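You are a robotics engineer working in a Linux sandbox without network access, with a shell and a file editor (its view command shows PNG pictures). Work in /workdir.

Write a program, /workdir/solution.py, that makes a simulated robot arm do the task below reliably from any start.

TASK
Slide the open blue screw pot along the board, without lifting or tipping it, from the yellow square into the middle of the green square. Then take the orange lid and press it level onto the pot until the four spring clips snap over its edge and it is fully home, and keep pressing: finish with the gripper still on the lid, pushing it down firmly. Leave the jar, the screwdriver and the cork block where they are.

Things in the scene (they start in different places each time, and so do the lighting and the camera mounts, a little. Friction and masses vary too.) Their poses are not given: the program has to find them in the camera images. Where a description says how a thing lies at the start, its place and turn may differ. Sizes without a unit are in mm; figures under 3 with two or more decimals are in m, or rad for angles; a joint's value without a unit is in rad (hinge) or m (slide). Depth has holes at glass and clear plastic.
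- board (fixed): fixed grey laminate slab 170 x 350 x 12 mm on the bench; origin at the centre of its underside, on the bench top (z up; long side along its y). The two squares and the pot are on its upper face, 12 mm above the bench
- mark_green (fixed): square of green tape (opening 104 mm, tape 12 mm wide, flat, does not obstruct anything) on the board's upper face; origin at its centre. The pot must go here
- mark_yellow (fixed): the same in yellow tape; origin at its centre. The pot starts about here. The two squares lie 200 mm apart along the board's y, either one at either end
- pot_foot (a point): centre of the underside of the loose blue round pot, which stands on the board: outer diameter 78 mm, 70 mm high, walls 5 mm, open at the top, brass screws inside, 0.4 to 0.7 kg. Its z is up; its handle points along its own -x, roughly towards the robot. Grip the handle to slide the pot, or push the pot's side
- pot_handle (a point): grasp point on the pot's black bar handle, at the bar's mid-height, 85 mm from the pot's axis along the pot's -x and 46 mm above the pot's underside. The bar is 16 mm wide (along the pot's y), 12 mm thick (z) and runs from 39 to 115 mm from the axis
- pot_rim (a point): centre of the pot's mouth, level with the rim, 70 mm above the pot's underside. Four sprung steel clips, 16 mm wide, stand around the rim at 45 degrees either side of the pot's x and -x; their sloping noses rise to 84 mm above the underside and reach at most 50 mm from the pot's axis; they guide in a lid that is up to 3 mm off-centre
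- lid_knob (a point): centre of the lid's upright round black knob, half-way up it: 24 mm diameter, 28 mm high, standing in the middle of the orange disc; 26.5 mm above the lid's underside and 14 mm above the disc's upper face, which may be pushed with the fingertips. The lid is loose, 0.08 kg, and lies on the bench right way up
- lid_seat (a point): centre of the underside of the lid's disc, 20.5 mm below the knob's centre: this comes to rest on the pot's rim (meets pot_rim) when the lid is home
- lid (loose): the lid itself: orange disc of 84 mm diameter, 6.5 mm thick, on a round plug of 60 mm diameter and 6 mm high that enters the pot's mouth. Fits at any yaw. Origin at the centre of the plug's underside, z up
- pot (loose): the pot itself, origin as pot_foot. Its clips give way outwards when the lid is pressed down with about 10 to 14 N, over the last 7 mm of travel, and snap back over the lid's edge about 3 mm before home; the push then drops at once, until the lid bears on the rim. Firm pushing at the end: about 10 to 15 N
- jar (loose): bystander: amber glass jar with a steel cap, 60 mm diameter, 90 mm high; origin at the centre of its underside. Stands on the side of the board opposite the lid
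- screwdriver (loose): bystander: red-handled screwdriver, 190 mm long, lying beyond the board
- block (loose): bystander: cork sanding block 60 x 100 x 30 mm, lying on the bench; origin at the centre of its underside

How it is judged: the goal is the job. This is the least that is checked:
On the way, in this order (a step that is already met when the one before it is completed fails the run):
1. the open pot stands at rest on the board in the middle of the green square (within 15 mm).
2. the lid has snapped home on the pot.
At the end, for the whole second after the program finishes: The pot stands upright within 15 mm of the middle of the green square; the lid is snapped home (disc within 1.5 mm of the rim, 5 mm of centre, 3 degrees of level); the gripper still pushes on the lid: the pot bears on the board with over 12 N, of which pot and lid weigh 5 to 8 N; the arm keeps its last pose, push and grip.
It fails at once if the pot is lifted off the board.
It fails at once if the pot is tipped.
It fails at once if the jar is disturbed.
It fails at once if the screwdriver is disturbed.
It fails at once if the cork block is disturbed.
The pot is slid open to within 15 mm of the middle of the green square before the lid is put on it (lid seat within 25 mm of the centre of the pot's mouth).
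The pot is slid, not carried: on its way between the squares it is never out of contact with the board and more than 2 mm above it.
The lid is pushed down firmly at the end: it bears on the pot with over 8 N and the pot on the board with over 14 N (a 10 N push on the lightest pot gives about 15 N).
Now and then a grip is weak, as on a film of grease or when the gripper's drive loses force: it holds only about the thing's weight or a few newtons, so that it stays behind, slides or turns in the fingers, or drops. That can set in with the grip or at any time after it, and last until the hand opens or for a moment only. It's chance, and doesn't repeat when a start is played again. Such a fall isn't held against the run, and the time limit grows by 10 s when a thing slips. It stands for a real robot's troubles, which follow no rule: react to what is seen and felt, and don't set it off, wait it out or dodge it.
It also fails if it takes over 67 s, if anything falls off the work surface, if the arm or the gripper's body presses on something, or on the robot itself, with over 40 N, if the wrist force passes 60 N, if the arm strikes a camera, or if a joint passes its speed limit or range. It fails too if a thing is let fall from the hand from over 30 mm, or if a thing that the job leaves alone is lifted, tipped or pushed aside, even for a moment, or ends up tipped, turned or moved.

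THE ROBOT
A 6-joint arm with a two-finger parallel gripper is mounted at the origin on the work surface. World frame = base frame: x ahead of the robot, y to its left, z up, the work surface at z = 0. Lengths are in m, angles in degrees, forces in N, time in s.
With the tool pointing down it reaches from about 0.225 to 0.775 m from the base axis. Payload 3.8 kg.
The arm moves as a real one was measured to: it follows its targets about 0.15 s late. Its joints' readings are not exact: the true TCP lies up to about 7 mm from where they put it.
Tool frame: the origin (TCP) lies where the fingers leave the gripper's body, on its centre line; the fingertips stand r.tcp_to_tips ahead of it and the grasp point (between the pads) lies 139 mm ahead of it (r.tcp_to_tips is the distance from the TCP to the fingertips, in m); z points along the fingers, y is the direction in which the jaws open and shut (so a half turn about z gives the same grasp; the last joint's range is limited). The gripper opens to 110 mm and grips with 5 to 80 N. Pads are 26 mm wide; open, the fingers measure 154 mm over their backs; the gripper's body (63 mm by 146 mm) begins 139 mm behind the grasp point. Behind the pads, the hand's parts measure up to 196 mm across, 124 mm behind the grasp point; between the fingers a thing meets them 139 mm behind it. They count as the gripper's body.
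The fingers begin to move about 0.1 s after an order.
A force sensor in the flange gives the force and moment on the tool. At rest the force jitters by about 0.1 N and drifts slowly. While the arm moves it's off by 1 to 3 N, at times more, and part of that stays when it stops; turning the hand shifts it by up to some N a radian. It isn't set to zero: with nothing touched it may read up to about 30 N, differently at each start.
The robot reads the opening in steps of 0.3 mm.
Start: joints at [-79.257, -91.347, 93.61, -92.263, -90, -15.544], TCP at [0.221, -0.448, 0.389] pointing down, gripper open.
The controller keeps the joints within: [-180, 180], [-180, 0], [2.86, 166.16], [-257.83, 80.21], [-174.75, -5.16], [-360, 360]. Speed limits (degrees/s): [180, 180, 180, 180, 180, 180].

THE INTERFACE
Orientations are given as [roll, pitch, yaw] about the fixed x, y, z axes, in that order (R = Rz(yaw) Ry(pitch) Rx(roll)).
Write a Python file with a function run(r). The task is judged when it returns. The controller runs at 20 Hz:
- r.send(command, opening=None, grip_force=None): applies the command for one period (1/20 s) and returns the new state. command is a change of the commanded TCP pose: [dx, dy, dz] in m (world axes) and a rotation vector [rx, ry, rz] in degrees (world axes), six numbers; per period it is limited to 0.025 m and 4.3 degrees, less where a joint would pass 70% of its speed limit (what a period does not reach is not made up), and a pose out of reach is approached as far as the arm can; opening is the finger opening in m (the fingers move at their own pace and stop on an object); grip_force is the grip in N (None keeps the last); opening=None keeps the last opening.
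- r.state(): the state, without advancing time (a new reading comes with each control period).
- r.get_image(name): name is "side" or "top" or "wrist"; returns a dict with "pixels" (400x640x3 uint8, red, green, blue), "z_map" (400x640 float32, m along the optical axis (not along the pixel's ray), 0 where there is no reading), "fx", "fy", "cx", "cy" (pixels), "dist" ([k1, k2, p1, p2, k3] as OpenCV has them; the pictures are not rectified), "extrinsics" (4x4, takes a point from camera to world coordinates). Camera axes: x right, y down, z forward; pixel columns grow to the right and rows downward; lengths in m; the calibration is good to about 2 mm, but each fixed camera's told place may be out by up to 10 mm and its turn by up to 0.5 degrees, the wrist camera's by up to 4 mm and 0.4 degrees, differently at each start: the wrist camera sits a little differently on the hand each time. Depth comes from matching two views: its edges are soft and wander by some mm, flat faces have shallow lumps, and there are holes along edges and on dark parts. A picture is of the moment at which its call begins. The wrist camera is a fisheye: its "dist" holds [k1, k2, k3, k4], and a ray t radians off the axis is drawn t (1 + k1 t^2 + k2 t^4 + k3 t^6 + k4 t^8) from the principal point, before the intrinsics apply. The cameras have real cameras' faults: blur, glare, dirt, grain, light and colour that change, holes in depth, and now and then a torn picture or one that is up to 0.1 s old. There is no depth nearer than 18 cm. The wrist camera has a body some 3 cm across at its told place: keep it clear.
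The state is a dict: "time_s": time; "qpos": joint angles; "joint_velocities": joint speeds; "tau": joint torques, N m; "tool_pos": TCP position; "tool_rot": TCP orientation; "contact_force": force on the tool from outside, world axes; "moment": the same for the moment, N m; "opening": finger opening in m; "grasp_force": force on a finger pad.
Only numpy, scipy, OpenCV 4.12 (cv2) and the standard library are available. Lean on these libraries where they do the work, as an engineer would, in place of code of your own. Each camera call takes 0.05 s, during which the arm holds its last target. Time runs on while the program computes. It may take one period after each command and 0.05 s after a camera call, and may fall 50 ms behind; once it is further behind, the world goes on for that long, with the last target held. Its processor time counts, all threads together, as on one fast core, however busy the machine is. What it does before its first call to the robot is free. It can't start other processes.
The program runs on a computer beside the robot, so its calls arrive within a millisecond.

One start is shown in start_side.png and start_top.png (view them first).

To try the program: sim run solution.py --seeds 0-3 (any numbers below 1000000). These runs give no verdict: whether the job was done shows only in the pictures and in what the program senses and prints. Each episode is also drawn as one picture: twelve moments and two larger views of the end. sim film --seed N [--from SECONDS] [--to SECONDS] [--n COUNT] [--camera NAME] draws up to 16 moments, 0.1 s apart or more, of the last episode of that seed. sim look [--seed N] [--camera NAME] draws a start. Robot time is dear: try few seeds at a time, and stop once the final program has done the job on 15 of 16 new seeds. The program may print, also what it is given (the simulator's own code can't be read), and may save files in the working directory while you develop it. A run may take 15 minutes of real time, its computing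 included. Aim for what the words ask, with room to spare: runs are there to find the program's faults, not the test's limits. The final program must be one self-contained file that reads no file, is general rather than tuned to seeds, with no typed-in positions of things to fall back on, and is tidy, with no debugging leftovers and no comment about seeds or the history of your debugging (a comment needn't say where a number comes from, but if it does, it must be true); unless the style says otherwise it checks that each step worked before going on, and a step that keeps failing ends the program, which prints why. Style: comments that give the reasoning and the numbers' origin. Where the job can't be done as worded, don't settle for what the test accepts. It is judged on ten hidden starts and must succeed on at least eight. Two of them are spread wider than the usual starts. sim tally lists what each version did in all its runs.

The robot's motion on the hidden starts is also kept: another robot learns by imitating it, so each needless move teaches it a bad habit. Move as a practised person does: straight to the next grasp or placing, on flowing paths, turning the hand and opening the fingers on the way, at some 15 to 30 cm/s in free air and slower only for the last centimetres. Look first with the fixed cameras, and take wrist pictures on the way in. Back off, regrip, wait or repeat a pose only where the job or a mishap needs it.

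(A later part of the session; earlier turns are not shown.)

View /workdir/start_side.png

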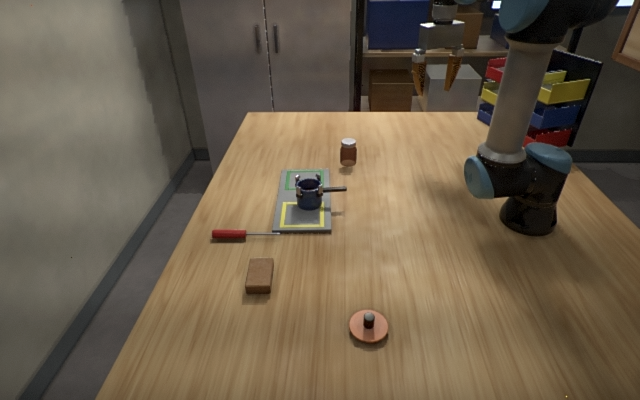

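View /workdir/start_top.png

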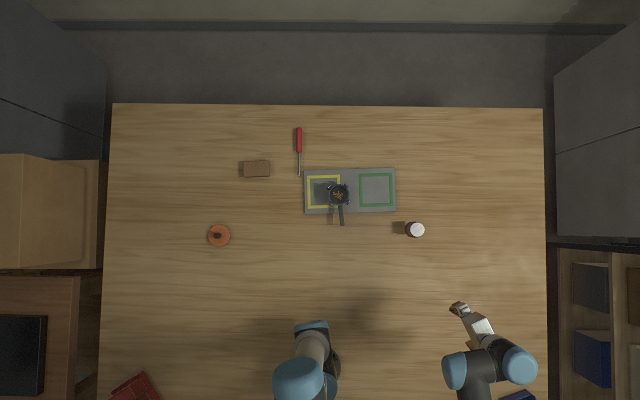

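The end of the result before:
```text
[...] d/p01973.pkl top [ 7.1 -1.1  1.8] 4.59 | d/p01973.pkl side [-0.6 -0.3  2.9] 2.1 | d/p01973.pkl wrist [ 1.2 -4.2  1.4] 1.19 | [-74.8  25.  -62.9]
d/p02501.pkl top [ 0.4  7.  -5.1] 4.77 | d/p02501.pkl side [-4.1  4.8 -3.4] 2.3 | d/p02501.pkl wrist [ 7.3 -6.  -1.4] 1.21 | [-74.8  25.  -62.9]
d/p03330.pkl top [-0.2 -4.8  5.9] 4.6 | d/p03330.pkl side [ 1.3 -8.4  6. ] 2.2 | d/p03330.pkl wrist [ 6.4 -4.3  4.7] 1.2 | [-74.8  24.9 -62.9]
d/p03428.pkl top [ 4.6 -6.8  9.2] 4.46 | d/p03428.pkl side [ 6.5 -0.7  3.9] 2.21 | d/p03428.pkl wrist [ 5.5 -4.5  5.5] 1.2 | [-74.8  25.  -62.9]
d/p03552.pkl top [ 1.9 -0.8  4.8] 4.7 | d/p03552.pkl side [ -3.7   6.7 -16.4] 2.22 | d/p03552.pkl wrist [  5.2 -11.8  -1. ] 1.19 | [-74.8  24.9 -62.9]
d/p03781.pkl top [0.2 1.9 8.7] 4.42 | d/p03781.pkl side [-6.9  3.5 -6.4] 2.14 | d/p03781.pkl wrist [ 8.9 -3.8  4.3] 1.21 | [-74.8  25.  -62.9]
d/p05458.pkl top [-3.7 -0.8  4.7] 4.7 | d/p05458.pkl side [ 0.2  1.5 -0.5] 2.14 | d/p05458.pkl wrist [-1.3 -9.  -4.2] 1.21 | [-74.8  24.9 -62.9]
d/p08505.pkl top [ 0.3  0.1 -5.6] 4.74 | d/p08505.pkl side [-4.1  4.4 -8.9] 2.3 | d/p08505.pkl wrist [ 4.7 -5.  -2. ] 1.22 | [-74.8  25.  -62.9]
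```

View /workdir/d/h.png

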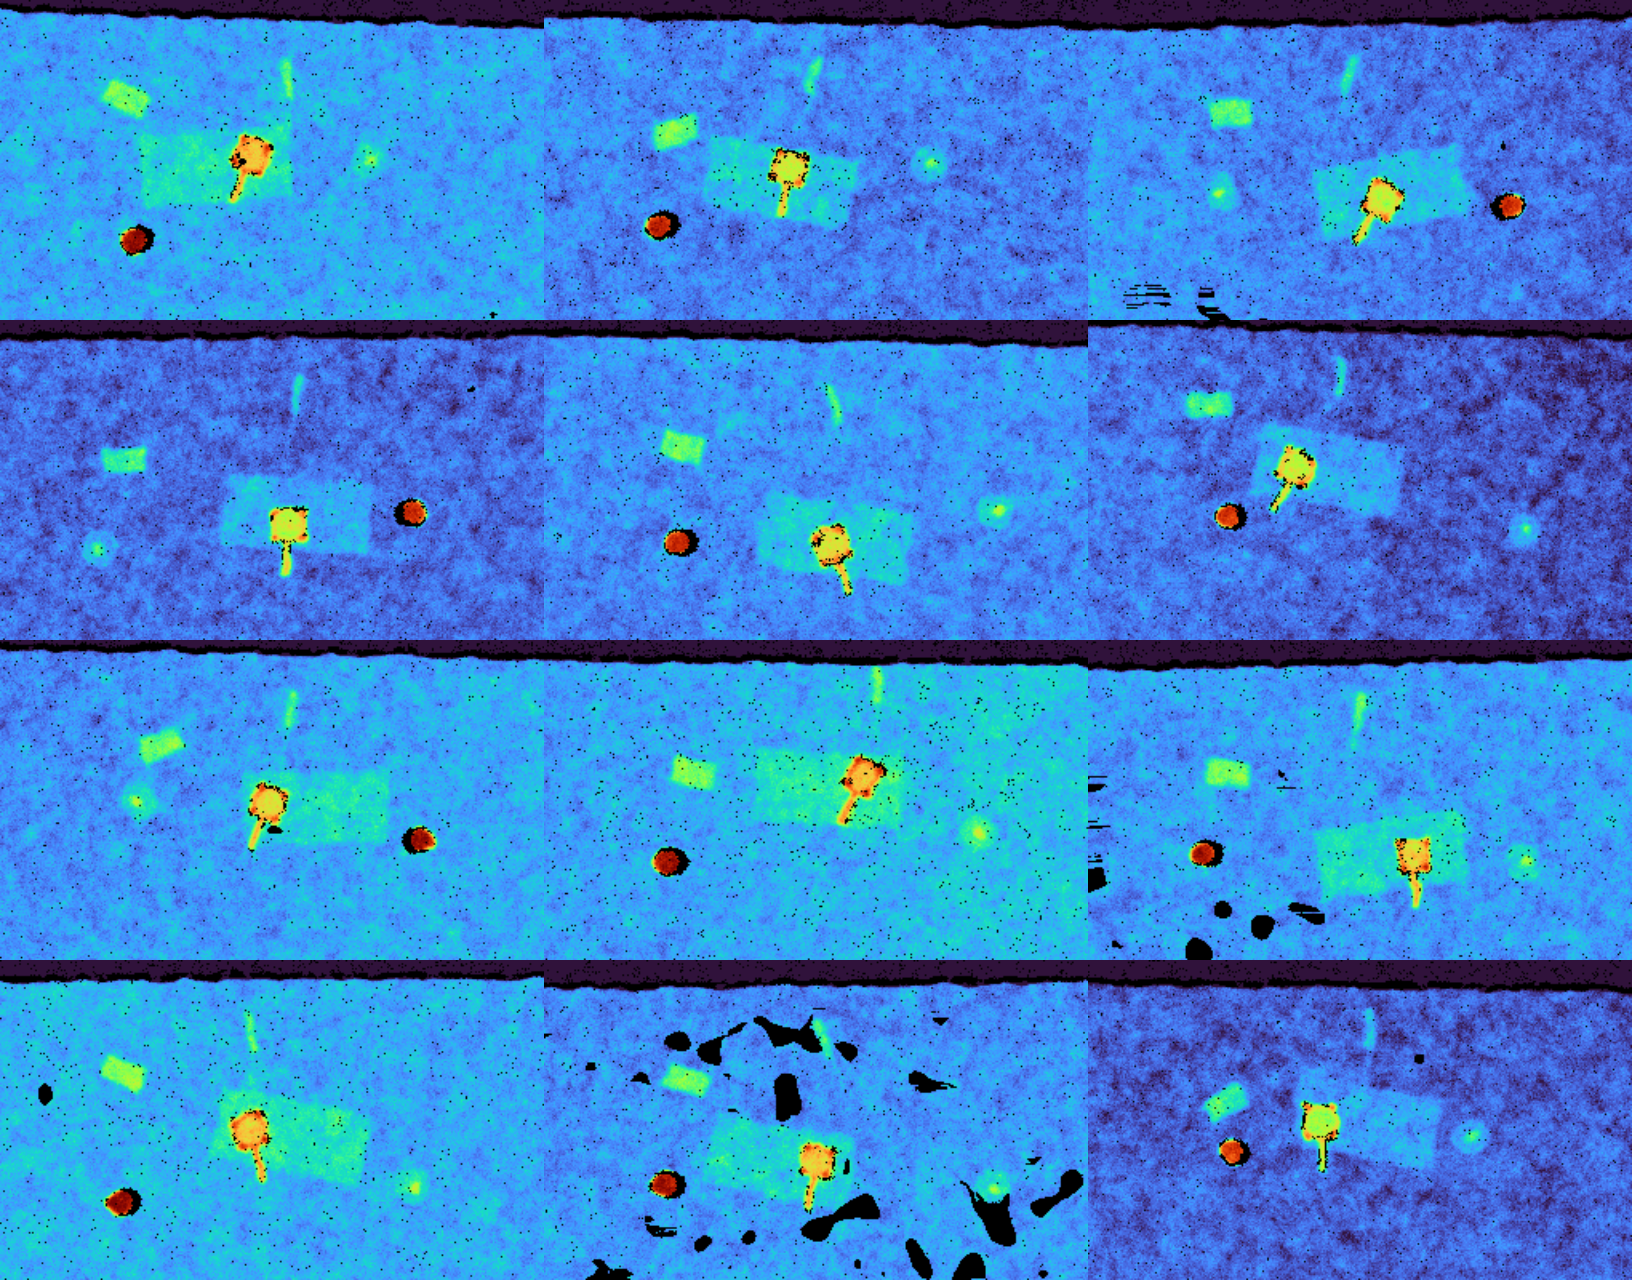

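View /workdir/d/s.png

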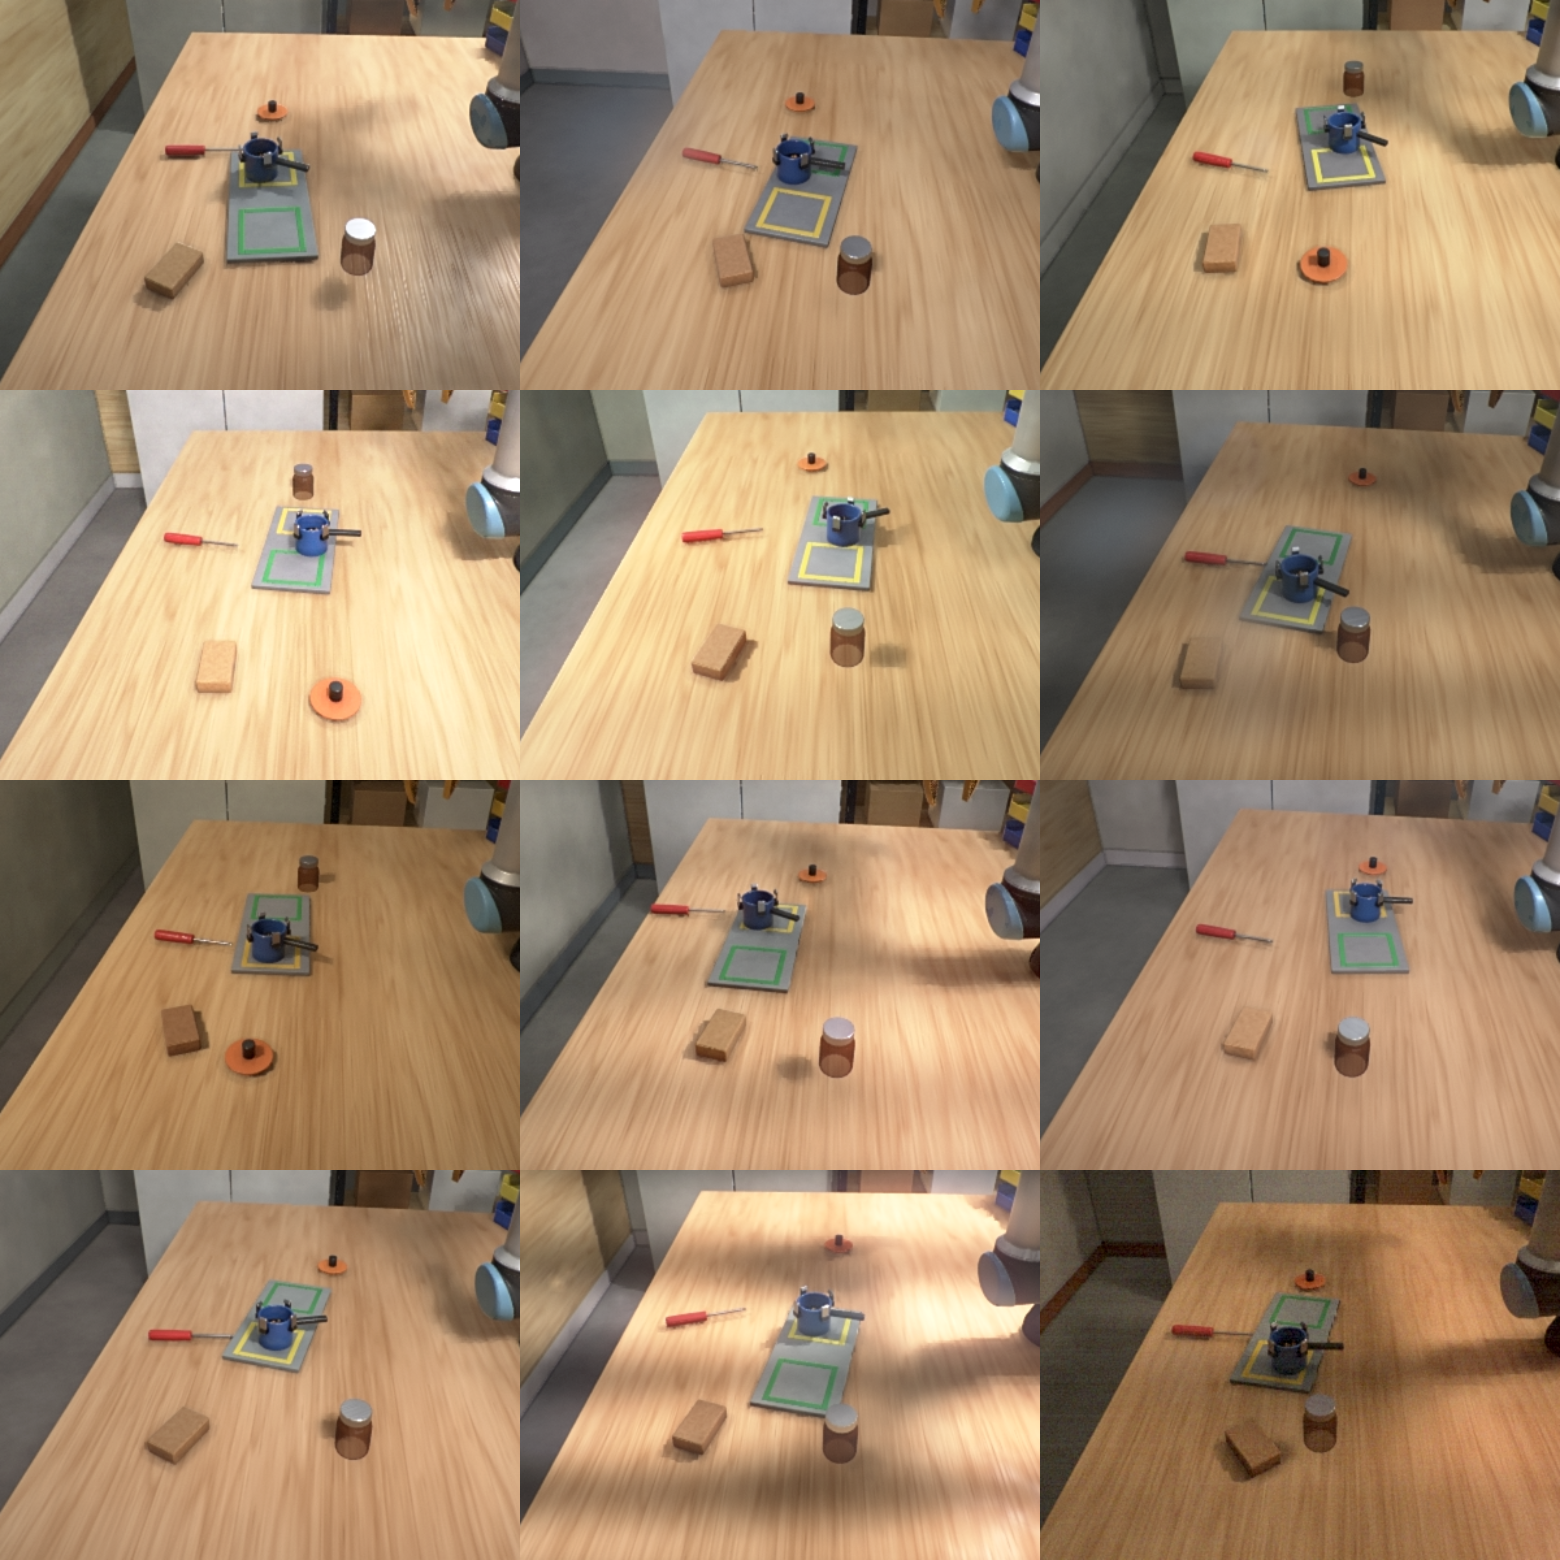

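```bash
cd /workdir; cat > vis.py <<'E'
import cv2
import numpy as np
from scipy.spatial.transform import Rotation

cv2.setNumThreads(1)
BOARD_Z=0.012; RIM_Z=0.082; HANDLE_Z=0.058; DISC_TOP=0.0125

def heading(a):
    return np.array([np.cos(a), np.sin(a)])

def turn(a):
    return np.array([[np.cos(a), -np.sin(a)], [np.sin(a), np.cos(a)]])

def grid(half, step):
    """Plane coordinates [row, column, xy] of a square raster around zero."""
    n = int(round(half / step))
    ticks = np.arange(-n, n + 1, dtype=np.float32) * step
    return np.dstack(np.meshgrid(ticks, ticks, indexing="ij"))

class View:
    _rays = {}
    def __init__(self, name, shot):
        self.name, self.fisheye = name, name == "wrist"
        self.rgb, self.depth = shot["pixels"], shot["z_map"]
        self.K = np.array([[shot["fx"], 0, shot["cx"]], [0, shot["fy"], shot["cy"]], [0, 0, 1]])
        self.dist = np.asarray(shot["dist"], float)
        self.R, self.pos = shot["extrinsics"][:3, :3].copy(), shot["extrinsics"][:3, 3].copy()

    def cloud(self, stride):
        if (self.name, stride) not in self._rays:
            uv = np.dstack(np.meshgrid(np.arange(0., 640, stride), np.arange(0., 400, stride)))
            undistort = cv2.fisheye.undistortPoints if self.fisheye else cv2.undistortPoints
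            xy = undistort(uv.reshape(-1, 1, 2), self.K, self.dist).reshape(uv.shape)
            self._rays[self.name, stride] = np.dstack([xy, np.ones(xy.shape[:2])])
        z = self.depth[::stride, ::stride]
        return (self._rays[self.name, stride] * np.where(z > 0, z, np.nan)[..., None]) @ self.R.T + self.pos

    def bench_plane(self, near, radius):
        p = self.cloud(4).reshape(-1, 3)
        p = p[(np.linalg.norm(p[:, :2] - near, axis=1) < radius) & (abs(p[:, 2]) < 0.03)]
        A = np.c_[p[:, :2] - near, np.ones(len(p))]
        keep = np.ones(len(p), bool)
        for _ in range(4):
            c = np.linalg.lstsq(A[keep], p[keep, 2], rcond=None)[0]
            e = p[:, 2] - A @ c
            keep = abs(e) < 2 * e[keep].std()
        return c

    def level(self, near):
        c = self.bench_plane(near, 0.5)
        fix = Rotation.from_rotvec([-c[1], c[0], 0]).as_matrix()
        self.R = fix @ self.R
        self.pos[2] -= c[2] + c[:2] @ (self.pos[:2] - near)

    def project(self, xy, z):
        p = np.concatenate([xy, np.broadcast_to(z, xy.shape[:-1])[..., None]], -1)
        c = (p - self.pos) @ self.R
        if self.fisheye:
            rho = np.hypot(c[..., 0], c[..., 1]) + 1e-9
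            t = np.arctan2(rho, c[..., 2])
            s = t * np.polyval(np.r_[self.dist[::-1], 1], t * t) / rho
            n = c[..., :2] * s[..., None]
        else:
            k1, k2, p1, p2, k3 = self.dist
            n = c[..., :2] / c[..., 2:]
            r2 = np.minimum((n * n).sum(-1), 1.2)
            n = n * np.polyval([k3, k2, k1, 1], r2)[..., None]
        return (n * self.K[[0, 1], [0, 1]] + self.K[:2, 2]).astype(np.float32)

    def sample(self, image, xy, z):
        return cv2.remap(image, self.project(xy, z), None, cv2.INTER_LINEAR, borderMode=cv2.BORDER_REPLICATE)

    def lab(self, xy, z):
        return cv2.cvtColor(self.sample(self.rgb, xy, z).astype(np.float32) / 255, cv2.COLOR_RGB2Lab)

def contrast(image, inside, outside):
    k = inside / inside.sum() - outside / outside.sum()
    return cv2.filter2D(image, -1, k.astype(np.float32), borderType=cv2.BORDER_REPLICATE)

def peak(score):
    return np.unravel_index(np.argmax(score), score.shape)

def tape_masks(step, yaw):
    d = abs(grid(0.11, step) @ turn(yaw)).max(-1)
    return abs(d - 0.058) < 0.005, abs(abs(d - 0.058) - 0.013) < 0.004

def pot_mask(step, yaw, grow):
    p = grid(0.14, step) @ turn(yaw)
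    return np.linalg.norm(p, axis=-1) < 0.042 + grow, (abs(p[..., 1]) < 0.008 + grow) & (abs(p[..., 0] + 0.08) < 0.035 + grow)

def find_lid(views, xy, step, allowed):
    d = np.linalg.norm(grid(0.065, step), axis=-1)
    disc, around, knob = (d > 0.02) & (d < 0.038), (d > 0.048) & (d < 0.062), d < 0.011
    score = 0
    for v in views:
        lab = v.lab(xy, DISC_TOP)
        red = np.ascontiguousarray(lab[..., 1])
        score = score + contrast(red, disc, around) + 0.5*np.minimum(contrast(red, disc, knob), contrast(red, disc, around))
    score=score*allowed/len(views)
    i = peak(score)
    s2=score*(np.linalg.norm(xy-xy[i],axis=-1)>.06)
    return xy[i], score[i], s2.max()

def survey(top, side):
    step = 0.004
    mid = np.array([0.5, 0.0])
    xy = grid(0.7, step)[75:-75] + mid
    top.level(mid); side.level(mid)
    out={}
    lab = top.lab(xy, BOARD_Z)
    green = np.clip(-lab[..., 1], -5, None)
    best = max(((s.max(), a, peak(s)) for a in np.radians(np.arange(-45, 45, 5))
                for s in [contrast(green, *tape_masks(step, a))]), key=lambda b: b[0])
    out['green']=xy[best[2]]; out['gs']=best[0]
    yellow = contrast(np.ascontiguousarray(lab[..., 2]), *tape_masks(step, best[1]))
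    cand=[best[1]+k*np.pi/2 for k in range(4)]
    sc=[yellow[np.linalg.norm(xy-out['green']-0.2*heading(a),axis=-1)<0.015].max(initial=-99) for a in cand]
    out['ys']=np.round(sc,1); a=cand[np.argmax(sc)]; out['along']=a
    centre=out['green']+0.1*heading(a)
    h=top.cloud(1)[...,2].astype(np.float32)
    h=np.nan_to_num(h,nan=0.03)
    pxy=grid(0.26,step)+centre
    hp=np.clip(top.sample(h,pxy,0.07),0.015,0.065)
    q=abs((pxy-centre)@turn(a)); on=(q[...,0]<0.175)&(q[...,1]<0.085)
    d = np.linalg.norm(grid(0.08, step), axis=-1)
    s=contrast(hp,d<0.042,(d>0.056)&(d<0.075))*on
    pot=pxy[peak(s)]; out['pot']=pot; out['ps']=s.max()
    ang=np.radians(np.arange(-90,90,1.)); rad=np.arange(0.06,0.112,0.004)
    fan=pot-heading(ang).T[:,None]*rad[:,None]
    prof=np.clip(top.sample(h,fan,0.064),0.015,0.06).mean(1)
    prof=np.convolve(prof,np.hanning(17)/8,'same'); out['yaw']=ang[np.argmax(prof)]; out['hs']=prof.max()
    q=abs((xy-centre)@turn(a)); off=(q[...,0]>0.185)|(q[...,1]>0.095)
    out['lid'],out['ls'],out['ls2']=find_lid([top],xy,step,off)
    out['lid_b']=find_lid([side],xy,step,off)
    hj=top.sample(h,xy,0.09); hj=np.where(hj>0.13,-0.05,hj).astype(np.float32)
    s=contrast(hj,d<0.025,(d>0.056)&(d<0.075))*off*(np.linalg.norm(xy-pot,axis=-1)>0.07)*(np.linalg.norm(xy,axis=-1)>0.25)
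    out['jar']=xy[peak(s)];out['js']=s.max()
    return out
E
cat > t1.py <<'E'
import pickle,glob,time
from vis import *
np.set_printoptions(precision=3,suppress=True,legacy='1.25')
T=[]
for f in sorted(glob.glob('d/p*.pkl')):
    o=pickle.load(open(f,'rb'));t=time.process_time()
    top=View('top',o['top']);s=survey(top,View('side',o['side']))
    print(round(time.process_time()-t,2),{k:(np.round(v,3) if not isinstance(v,tuple) else v) for k,v in s.items()})
    im=cv2.resize(top.rgb[...,::-1],None,fx=2,fy=2)
    for p,z in[(s['green'],.012),(s['pot'],.082),(s['pot']-.085*heading(s['yaw']),.064),(s['lid'],.0125),(s['jar'],.09)]:
        cv2.circle(im,tuple(int(x) for x in top.project(np.array(p),z)*2+.5),3,(255,0,255),-1)
    T.append(im[180:540,340:940])
cv2.imwrite('d/a.png',np.vstack([np.hstack(T[i:i+3]) for i in range(0,12,3)]))
E
python3 t1.py
```

View /workdir/d/a.png

```text
0.44 {'green': array([0.624, 0.212]), 'gs': 17.401, 'ys': array([ 0.1,  0.2,  0.4, 18.5], dtype=float32), 'along': 4.8, 'pot': array([0.657, 0.024]), 'ps': 0.036, 'yaw': -0.384, 'hs': 0.047, 'lid': array([ 0.652, -0.252]), 'ls': 16.936, 'ls2': 11.09, 'lid_b': (array([ 0.648, -0.26 ]), 17.690765, 10.597127), 'jar': array([0.46, 0.28]), 'js': 0.086}
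0.25 {'green': array([ 0.588, -0.024]), 'gs': 13.81, 'ys': array([ 0.6, 25.7,  0.3, -0. ], dtype=float32), 'along': 1.396, 'pot': array([0.629, 0.05 ]), 'ps': 0.03, 'yaw': -0.175, 'hs': 0.049, 'lid': array([ 0.652, -0.284]), 'ls': 17.181, 'ls2': 8.179, 'lid_b': (array([ 0.656, -0.284]), 15.728204, 10.820933), 'jar': array([0.496, 0.34 ]), 'js': 0.082}
0.25 {'green': array([ 0.596, -0.172]), 'gs': 19.094, 'ys': array([ 0.1, 26.9,  0.1,  0.7], dtype=float32), 'along': 1.745, 'pot': array([ 0.555, -0.05 ]), 'ps': 0.032, 'yaw': -0.593, 'hs': 0.05, 'lid': array([0.584, 0.332]), 'ls': 24.64, 'ls2': 13.799, 'lid_b': (array([0.592, 0.32 ]), 27.184223, 16.120386), 'jar': array([ 0.536, -0.336]), 'js': 0.08}
0.24 {'green': array([0.572, 0.036]), 'gs': 19.133, 'ys': array([ 0.9,  0.3,  0.6, 32.1], dtype=float32), 'along': 4.625, 'pot': array([ 0.535, -0.044]), 'ps': 0.034, 'yaw': -0.087, 'hs': 0.052, 'lid': array([0.492, 0.4  ]), 'ls': 26.778, 'ls2': 13.343, 'lid_b': (array([0.488, 0.388]), 23.863848, 20.273857), 'jar': array([ 0.56 , -0.324]), 'js': 0.082}
0.24 {'green': array([ 0.496, -0.136]), 'gs': 19.162, 'ys': array([ 0. , 25.7,  0.4,  0.2], dtype=float32), 'along': 1.484, 'pot': array([ 0.493, -0.024]), 'ps': 0.033, 'yaw': 0.436, 'hs': 0.049, 'lid': array([ 0.58 , -0.408]), 'ls': 18.841, 'ls2': 12.947, 'lid_b': (array([0.832, 0.   ]), 19.036259, 15.02739), 'jar': array([0.488, 0.316]), 'js': 0.08}
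0.25 {'green': array([ 0.64 , -0.044]), 'gs': 19.292, 'ys': array([ 0.1, 24.8,  0. ,  0.1], dtype=float32), 'along': 1.396, 'pot': array([0.653, 0.126]), 'ps': 0.035, 'yaw': -0.454, 'hs': 0.047, 'lid': array([ 0.52 , -0.416]), 'ls': 19.828, 'ls2': 10.514, 'lid_b': (array([ 0.524, -0.396]), 12.663343, 9.220417), 'jar': array([0.536, 0.276]), 'js': 0.081}
0.25 {'green': array([ 0.624, -0.184]), 'gs': 18.813, 'ys': array([ 0.2, 21.1,  0.1,  0.6], dtype=float32), 'along': 1.571, 'pot': array([0.624, 0.028]), 'ps': 0.031, 'yaw': -0.367, 'hs': 0.047, 'lid': array([0.628, 0.344]), 'ls': 17.984, 'ls2': 9.681, 'lid_b': (array([0.624, 0.344]), 22.315626, 10.956978), 'jar': array([ 0.548, -0.316]), 'js': 0.08}
0.25 {'green': array([0.688, 0.064]), 'gs': 17.47, 'ys': array([ 0.3,  0.4,  0.7, 14.2], dtype=float32), 'along': 4.712, 'pot': array([ 0.704, -0.108]), 'ps': 0.033, 'yaw': -0.419, 'hs': 0.052, 'lid': array([ 0.584, -0.384]), 'ls': 16.344, 'ls2': 6.505, 'lid_b': (array([ 0.58 , -0.384]), 13.452346, 6.3104057), 'jar': array([0.508, 0.324]), 'js': 0.083}
0.25 {'green': array([0.52 , 0.024]), 'gs': 27.786, 'ys': array([ 0.6,  0.5,  0.4, 26.1], dtype=float32), 'along': 4.8, 'pot': array([ 0.529, -0.124]), 'ps': 0.031, 'yaw': 0.017, 'hs': 0.049, 'lid': array([ 0.504, -0.388]), 'ls': 19.413, 'ls2': 13.082, 'lid_b': (array([ 0.508, -0.396]), 16.577051, 11.161198), 'jar': array([0.548, 0.352]), 'js': 0.079}
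0.25 {'green': array([ 0.604, -0.156]), 'gs': 16.913, 'ys': array([ 0.1, 14.8,  0.1,  0.6], dtype=float32), 'along': 1.396, 'pot': array([0.629, 0.034]), 'ps': 0.035, 'yaw': 0.244, 'hs': 0.049, 'lid': array([ 0.504, -0.34 ]), 'ls': 16.083, 'ls2': 10.576, 'lid_b': (array([ 0.5 , -0.34]), 15.76535, 14.229319), 'jar': array([0.476, 0.32 ]), 'js': 0.083}
0.25 {'green': array([0.572, 0.196]), 'gs': 16.962, 'ys': array([ 0.1,  0.5,  0.1, 17.1], dtype=float32), 'along': 4.538, 'pot': array([0.555, 0.01 ]), 'ps': 0.034, 'yaw': -0.227, 'hs': 0.049, 'lid': array([0.84 , 0.008]), 'ls': 14.328, 'ls2': 13.173, 'lid_b': (array([ 0.856, -0.004]), 13.863553, 13.24214), 'jar': array([0.504, 0.352]), 'js': 0.085}
0.25 {'green': array([ 0.636, -0.104]), 'gs': 16.999, 'ys': array([ 0.1, 22.7,  0. ,  0.8], dtype=float32), 'along': 1.396, 'pot': array([0.645, 0.098]), 'ps': 0.032, 'yaw': 0.052, 'hs': 0.044, 'lid': array([ 0.624, -0.256]), 'ls': 21.936, 'ls2': 11.013, 'lid_b': (array([ 0.632, -0.264]), 18.078924, 9.768796), 'jar': array([0.58 , 0.296]), 'js': 0.081}
```

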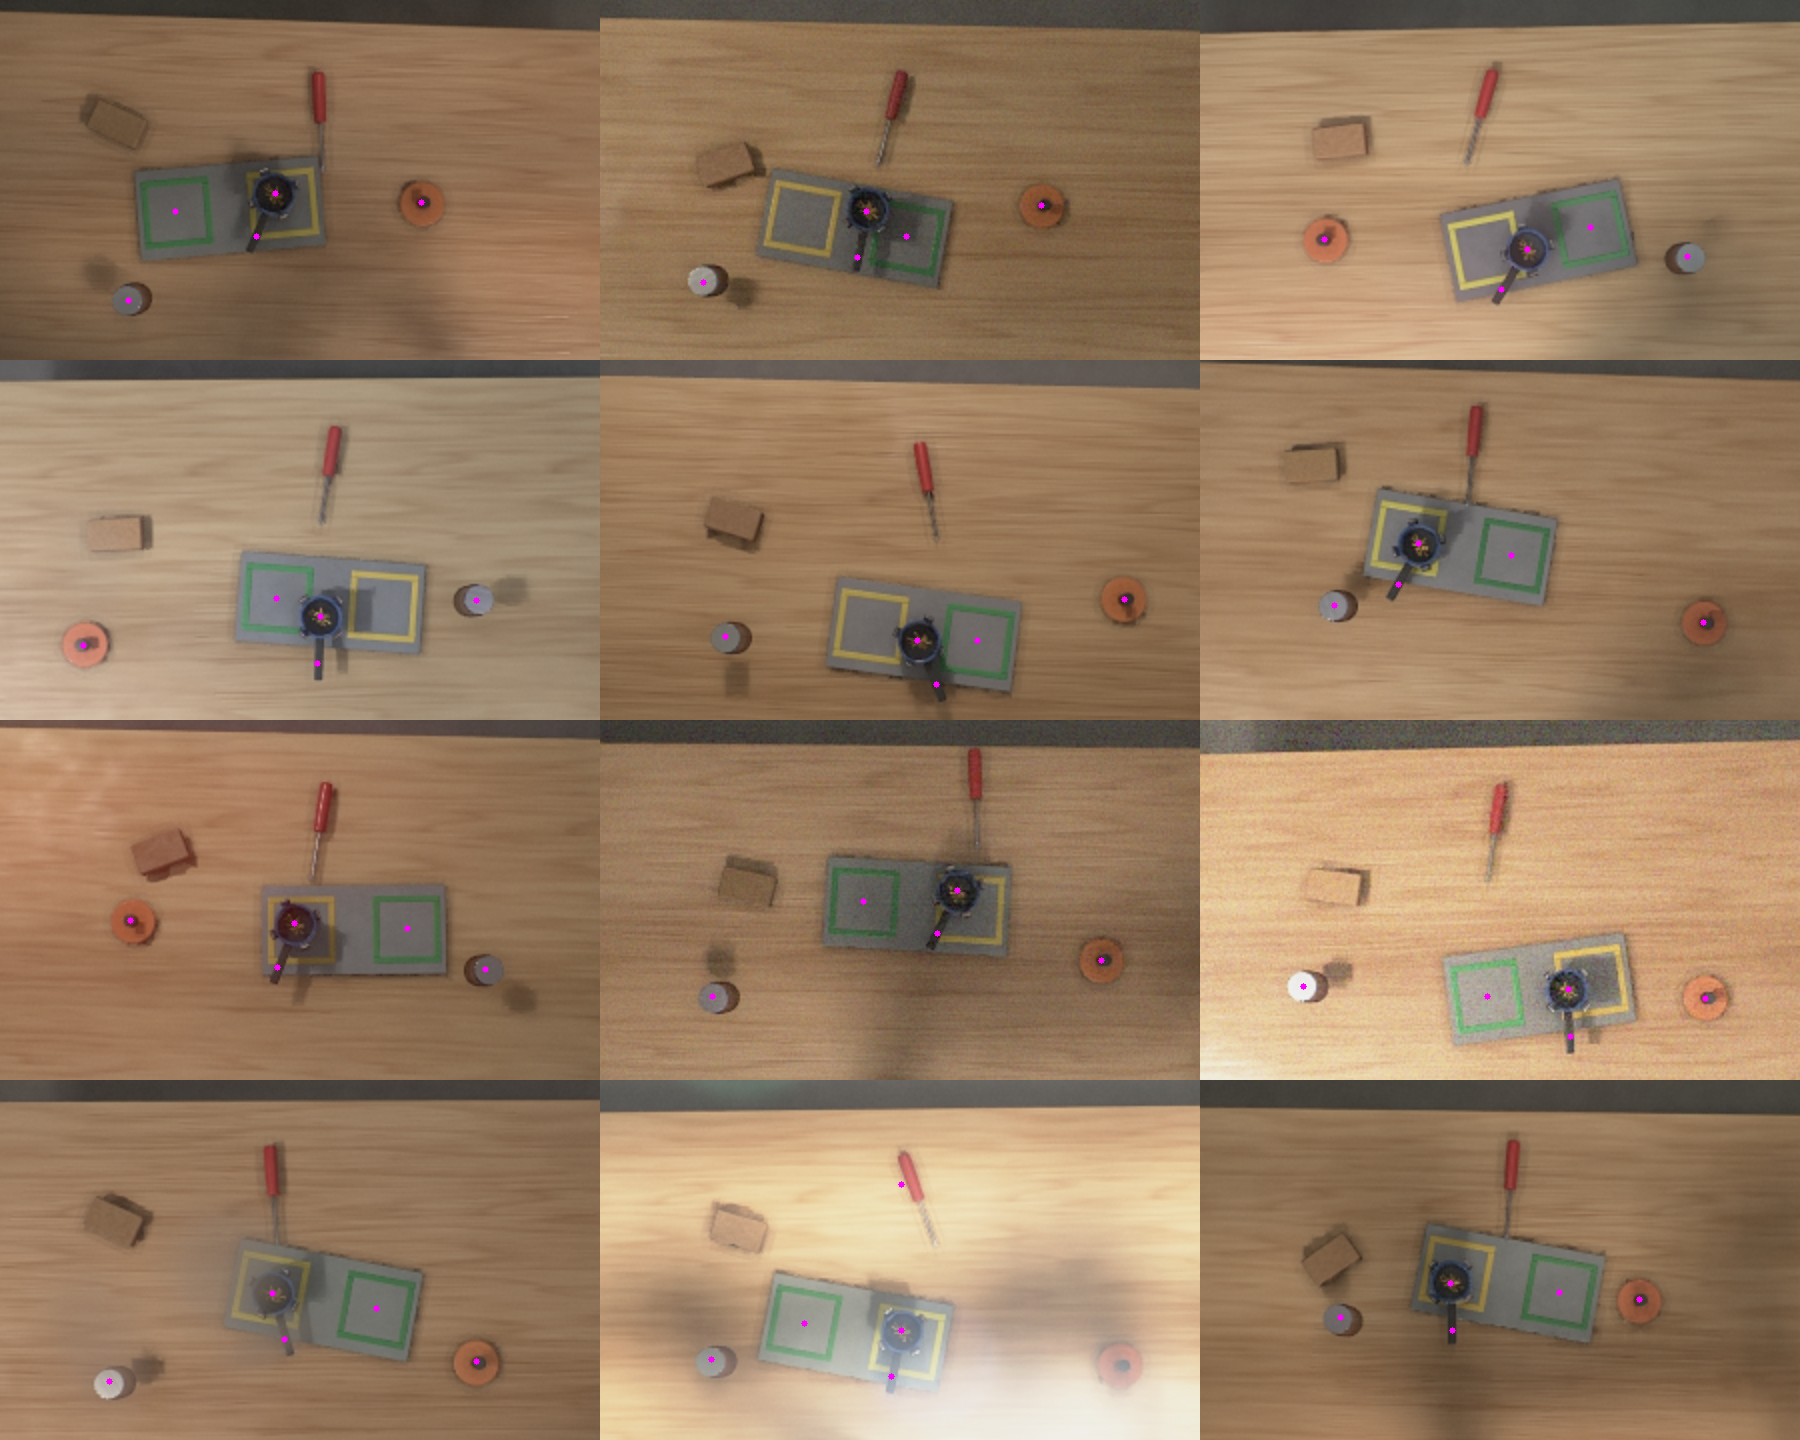

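```bash
cd /workdir; python3 - <<'E'
s=open('vis.py').read()
a=s.index('def find_lid'); b=s.index('def survey')
s=s[:a]+'''def find_lid(views, xy, step, allowed):
    p = grid(0.065, step)
    d, sector = np.linalg.norm(p, axis=-1), (np.arctan2(p[..., 1], p[..., 0]) * 3 / np.pi).round() % 6
    disc, around = (d > 0.024) & (d < 0.039), (d > 0.047) & (d < 0.062)
    score = 0
    for v in views:
        red = np.ascontiguousarray(v.lab(xy, DISC_TOP)[..., 1])
        parts = np.sort([contrast(red, disc & (sector == k), around & (sector == k)) for k in range(6)], axis=0)
        score = score + parts[:2].mean(0)
    score=score*allowed/len(views)
    i = peak(score)
    s2=score*(np.linalg.norm(xy-xy[i],axis=-1)>.06)
    return xy[i], score[i], s2.max()

'''+s[b:]
open('vis.py','w').write(s)
E
python3 t1.py | sed "s/.*'lid':/lid/"
cat vis.py > probe2.py; cat >> probe2.py <<'E'
import pickle
from scipy.interpolate import BSpline
TIPS=0.1578
def run(r):
    s=r.state(); name='%05d'%abs(s['contact_force'][0]*1000); print(name)
    o={k:r.get_image(k) for k in('top','side')}
    S=survey(View('top',o['top']),View('side',o['side']))
    cmd=np.r_[s['tool_pos']-[0,0,TIPS],np.radians(s['tool_rot'][2])]
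    log=[];shots=[]
    def send(p,op):
        d=p-cmd; n=np.linalg.norm(d[:3]); d*=min(1,0.0249/max(n,1e-9),np.radians(4.2)/max(abs(d[3]),1e-9))
        cmd[:]+=d
        s=r.send([*d[:3],0,0,np.degrees(d[3])],opening=op); log.append((cmd.copy(),s))
    def move(pts,op,tag):
        pts=np.array([cmd.copy()]+pts);k=min(3,len(pts)-1)
        sp=BSpline(np.r_[[0]*k,np.linspace(0,1,len(pts)-k+1),[1]*k],pts,k)(np.linspace(0,1,200))
        L=np.r_[0,np.cumsum(np.linalg.norm(np.diff(sp[:,:3],axis=0),axis=1))]
        T=L[-1]/0.17;t0=r.state()['time_s'];i=0
        while True:
            u=(r.state()['time_s']+.05-t0)/T
            w=min(u,1);w=w*w*(3-2*w)
            send(np.array([np.interp(w*L[-1],L,sp[:,j]) for j in range(4)]),op)
            i+=1
            if i%4==0: shots.append((tag,r.state(),r.get_image('wrist')))
            if u>1+.7/T:break
    g=S['pot']-0.085*heading(S['yaw']);y=S['yaw']+np.pi
    move([[*g,.22,y],[*g,.085,y]],0.05,'pot')
    l=S['lid'];yl=np.pi+np.arctan2(l[1],l[0])*.5
    move([[*g,.2,y],[*l,.2,yl],[*l,.03,yl]],0.06,'lid')
    move([[*l,.2,yl],[*S['pot'],.2,yl],[*S['pot'],.125,yl]],0.024,'place')
    pickle.dump(dict(S=S,log=log,shots=shots,o=o),open(f'd/w{name}.pkl','wb'))
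E
sim run probe2.py --seeds 0-2
```

```text
lid array([ 0.648, -0.252]), 'ls': 10.877, 'ls2': 0.614, 'lid_b': (array([ 0.648, -0.252]), 10.106138, 6.2974153), 'jar': array([0.46, 0.28]), 'js': 0.086}
lid array([ 0.652, -0.284]), 'ls': 10.635, 'ls2': 0.972, 'lid_b': (array([ 0.656, -0.28 ]), 7.980894, 2.4212844), 'jar': array([0.496, 0.34 ]), 'js': 0.082}
lid array([0.584, 0.332]), 'ls': 17.023, 'ls2': 1.668, 'lid_b': (array([0.592, 0.32 ]), 13.607252, 4.53736), 'jar': array([ 0.536, -0.336]), 'js': 0.08}
lid array([0.492, 0.396]), 'ls': 18.062, 'ls2': 1.81, 'lid_b': (array([0.488, 0.396]), 17.386288, 10.512563), 'jar': array([ 0.56 , -0.324]), 'js': 0.082}
lid array([ 0.584, -0.404]), 'ls': 11.778, 'ls2': 0.402, 'lid_b': (array([ 0.832, -0.012]), 13.46814, 11.735523), 'jar': array([0.488, 0.316]), 'js': 0.08}
lid array([ 0.52 , -0.416]), 'ls': 12.534, 'ls2': 0.781, 'lid_b': (array([ 0.524, -0.392]), 6.0791345, 3.4752617), 'jar': array([0.536, 0.276]), 'js': 0.081}
lid array([0.628, 0.336]), 'ls': 13.2, 'ls2': 0.976, 'lid_b': (array([0.624, 0.344]), 10.311572, 5.0318623), 'jar': array([ 0.548, -0.316]), 'js': 0.08}
lid array([ 0.584, -0.38 ]), 'ls': 9.703, 'ls2': 0.734, 'lid_b': (array([ 0.58 , -0.376]), 7.4418144, 4.040353), 'jar': array([0.508, 0.324]), 'js': 0.083}
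lid array([ 0.508, -0.388]), 'ls': 12.109, 'ls2': 1.857, 'lid_b': (array([ 0.508, -0.388]), 7.9903917, 3.757506), 'jar': array([0.548, 0.352]), 'js': 0.079}
lid array([ 0.504, -0.336]), 'ls': 9.934, 'ls2': 0.344, 'lid_b': (array([ 0.5  , -0.332]), 8.125142, 6.9963403), 'jar': array([0.476, 0.32 ]), 'js': 0.083}
lid array([ 0.488, -0.404]), 'ls': 8.029, 'ls2': 2.034, 'lid_b': (array([ 0.9  , -0.012]), 7.895062, 7.58815), 'jar': array([0.504, 0.352]), 'js': 0.085}
lid array([ 0.624, -0.256]), 'ls': 13.603, 'ls2': 0.631, 'lid_b': (array([ 0.632, -0.256]), 9.228805, 2.5747533), 'jar': array([0.58 , 0.296]), 'js': 0.081}
seed 0: stopped at 11.68 s: the program stopped with an error, or used up its computing time (11.68 s, 0.28 s of it while the program computed)
  peaks (forces smoothed over 0.04 s; joint_speed as a share of its limit): {'wrist_N': 2.38, 'joint_speed': 0.21}
  printed:
    Traceback (most recent call last):
      File "/workdir/probe2.py", line 170, in run
        pickle.dump(dict(S=S,log=log,shots=shots,o=o),open(f'd/w{name}.pkl','wb'))
        ~~~~~~~~~~~^^^^^^^^^^^^^^^^^^^^^^^^^^^^^^^^^^^^^^^^^^^^^^^^^^^^^^^^^^^^^^^
    OSError: [Errno 27] File too large
    03781
seed 1: stopped at 11.43 s: the program stopped with an error, or used up its computing time (11.43 s, 0.33 s of it while the program computed)
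  peaks (forces smoothed over 0.04 s; joint_speed as a share of its limit): {'wrist_N': 2.38, 'joint_speed': 0.22}
  printed:
    Traceback (most recent call last):
      File "/workdir/probe2.py", line 170, in run
        pickle.dump(dict(S=S,log=log,shots=shots,o=o),open(f'd/w{name}.pkl','wb'))
        ~~~~~~~~~~~^^^^^^^^^^^^^^^^^^^^^^^^^^^^^^^^^^^^^^^^^^^^^^^^^^^^^^^^^^^^^^^
    OSError: [Errno 27] File too large
    00916
seed 2: stopped at 11.80 s: the program stopped with an error, or used up its computing time (11.8 s, 0.25 s of it while the program computed)
  peaks (forces smoothed over 0.04 s; joint_speed as a share of its limit): {'wrist_N': 2.45, 'joint_speed': 0.21}
  printed:
    Traceback (most recent call last):
      File "/workdir/probe2.py", line 170, in run
        pickle.dump(dict(S=S,log=log,shots=shots,o=o),open(f'd/w{name}.pkl','wb'))
        ~~~~~~~~~~~^^^^^^^^^^^^^^^^^^^^^^^^^^^^^^^^^^^^^^^^^^^^^^^^^^^^^^^^^^^^^^^
    OSError: [Errno 27] File too large
    00286
seed 0 drawn, picture: /workdir/pics/film_23_0.png
seed 1 drawn, picture: /workdir/pics/film_23_1.png
seed 2 drawn, picture: /workdir/pics/film_23_2.png
3 run
```

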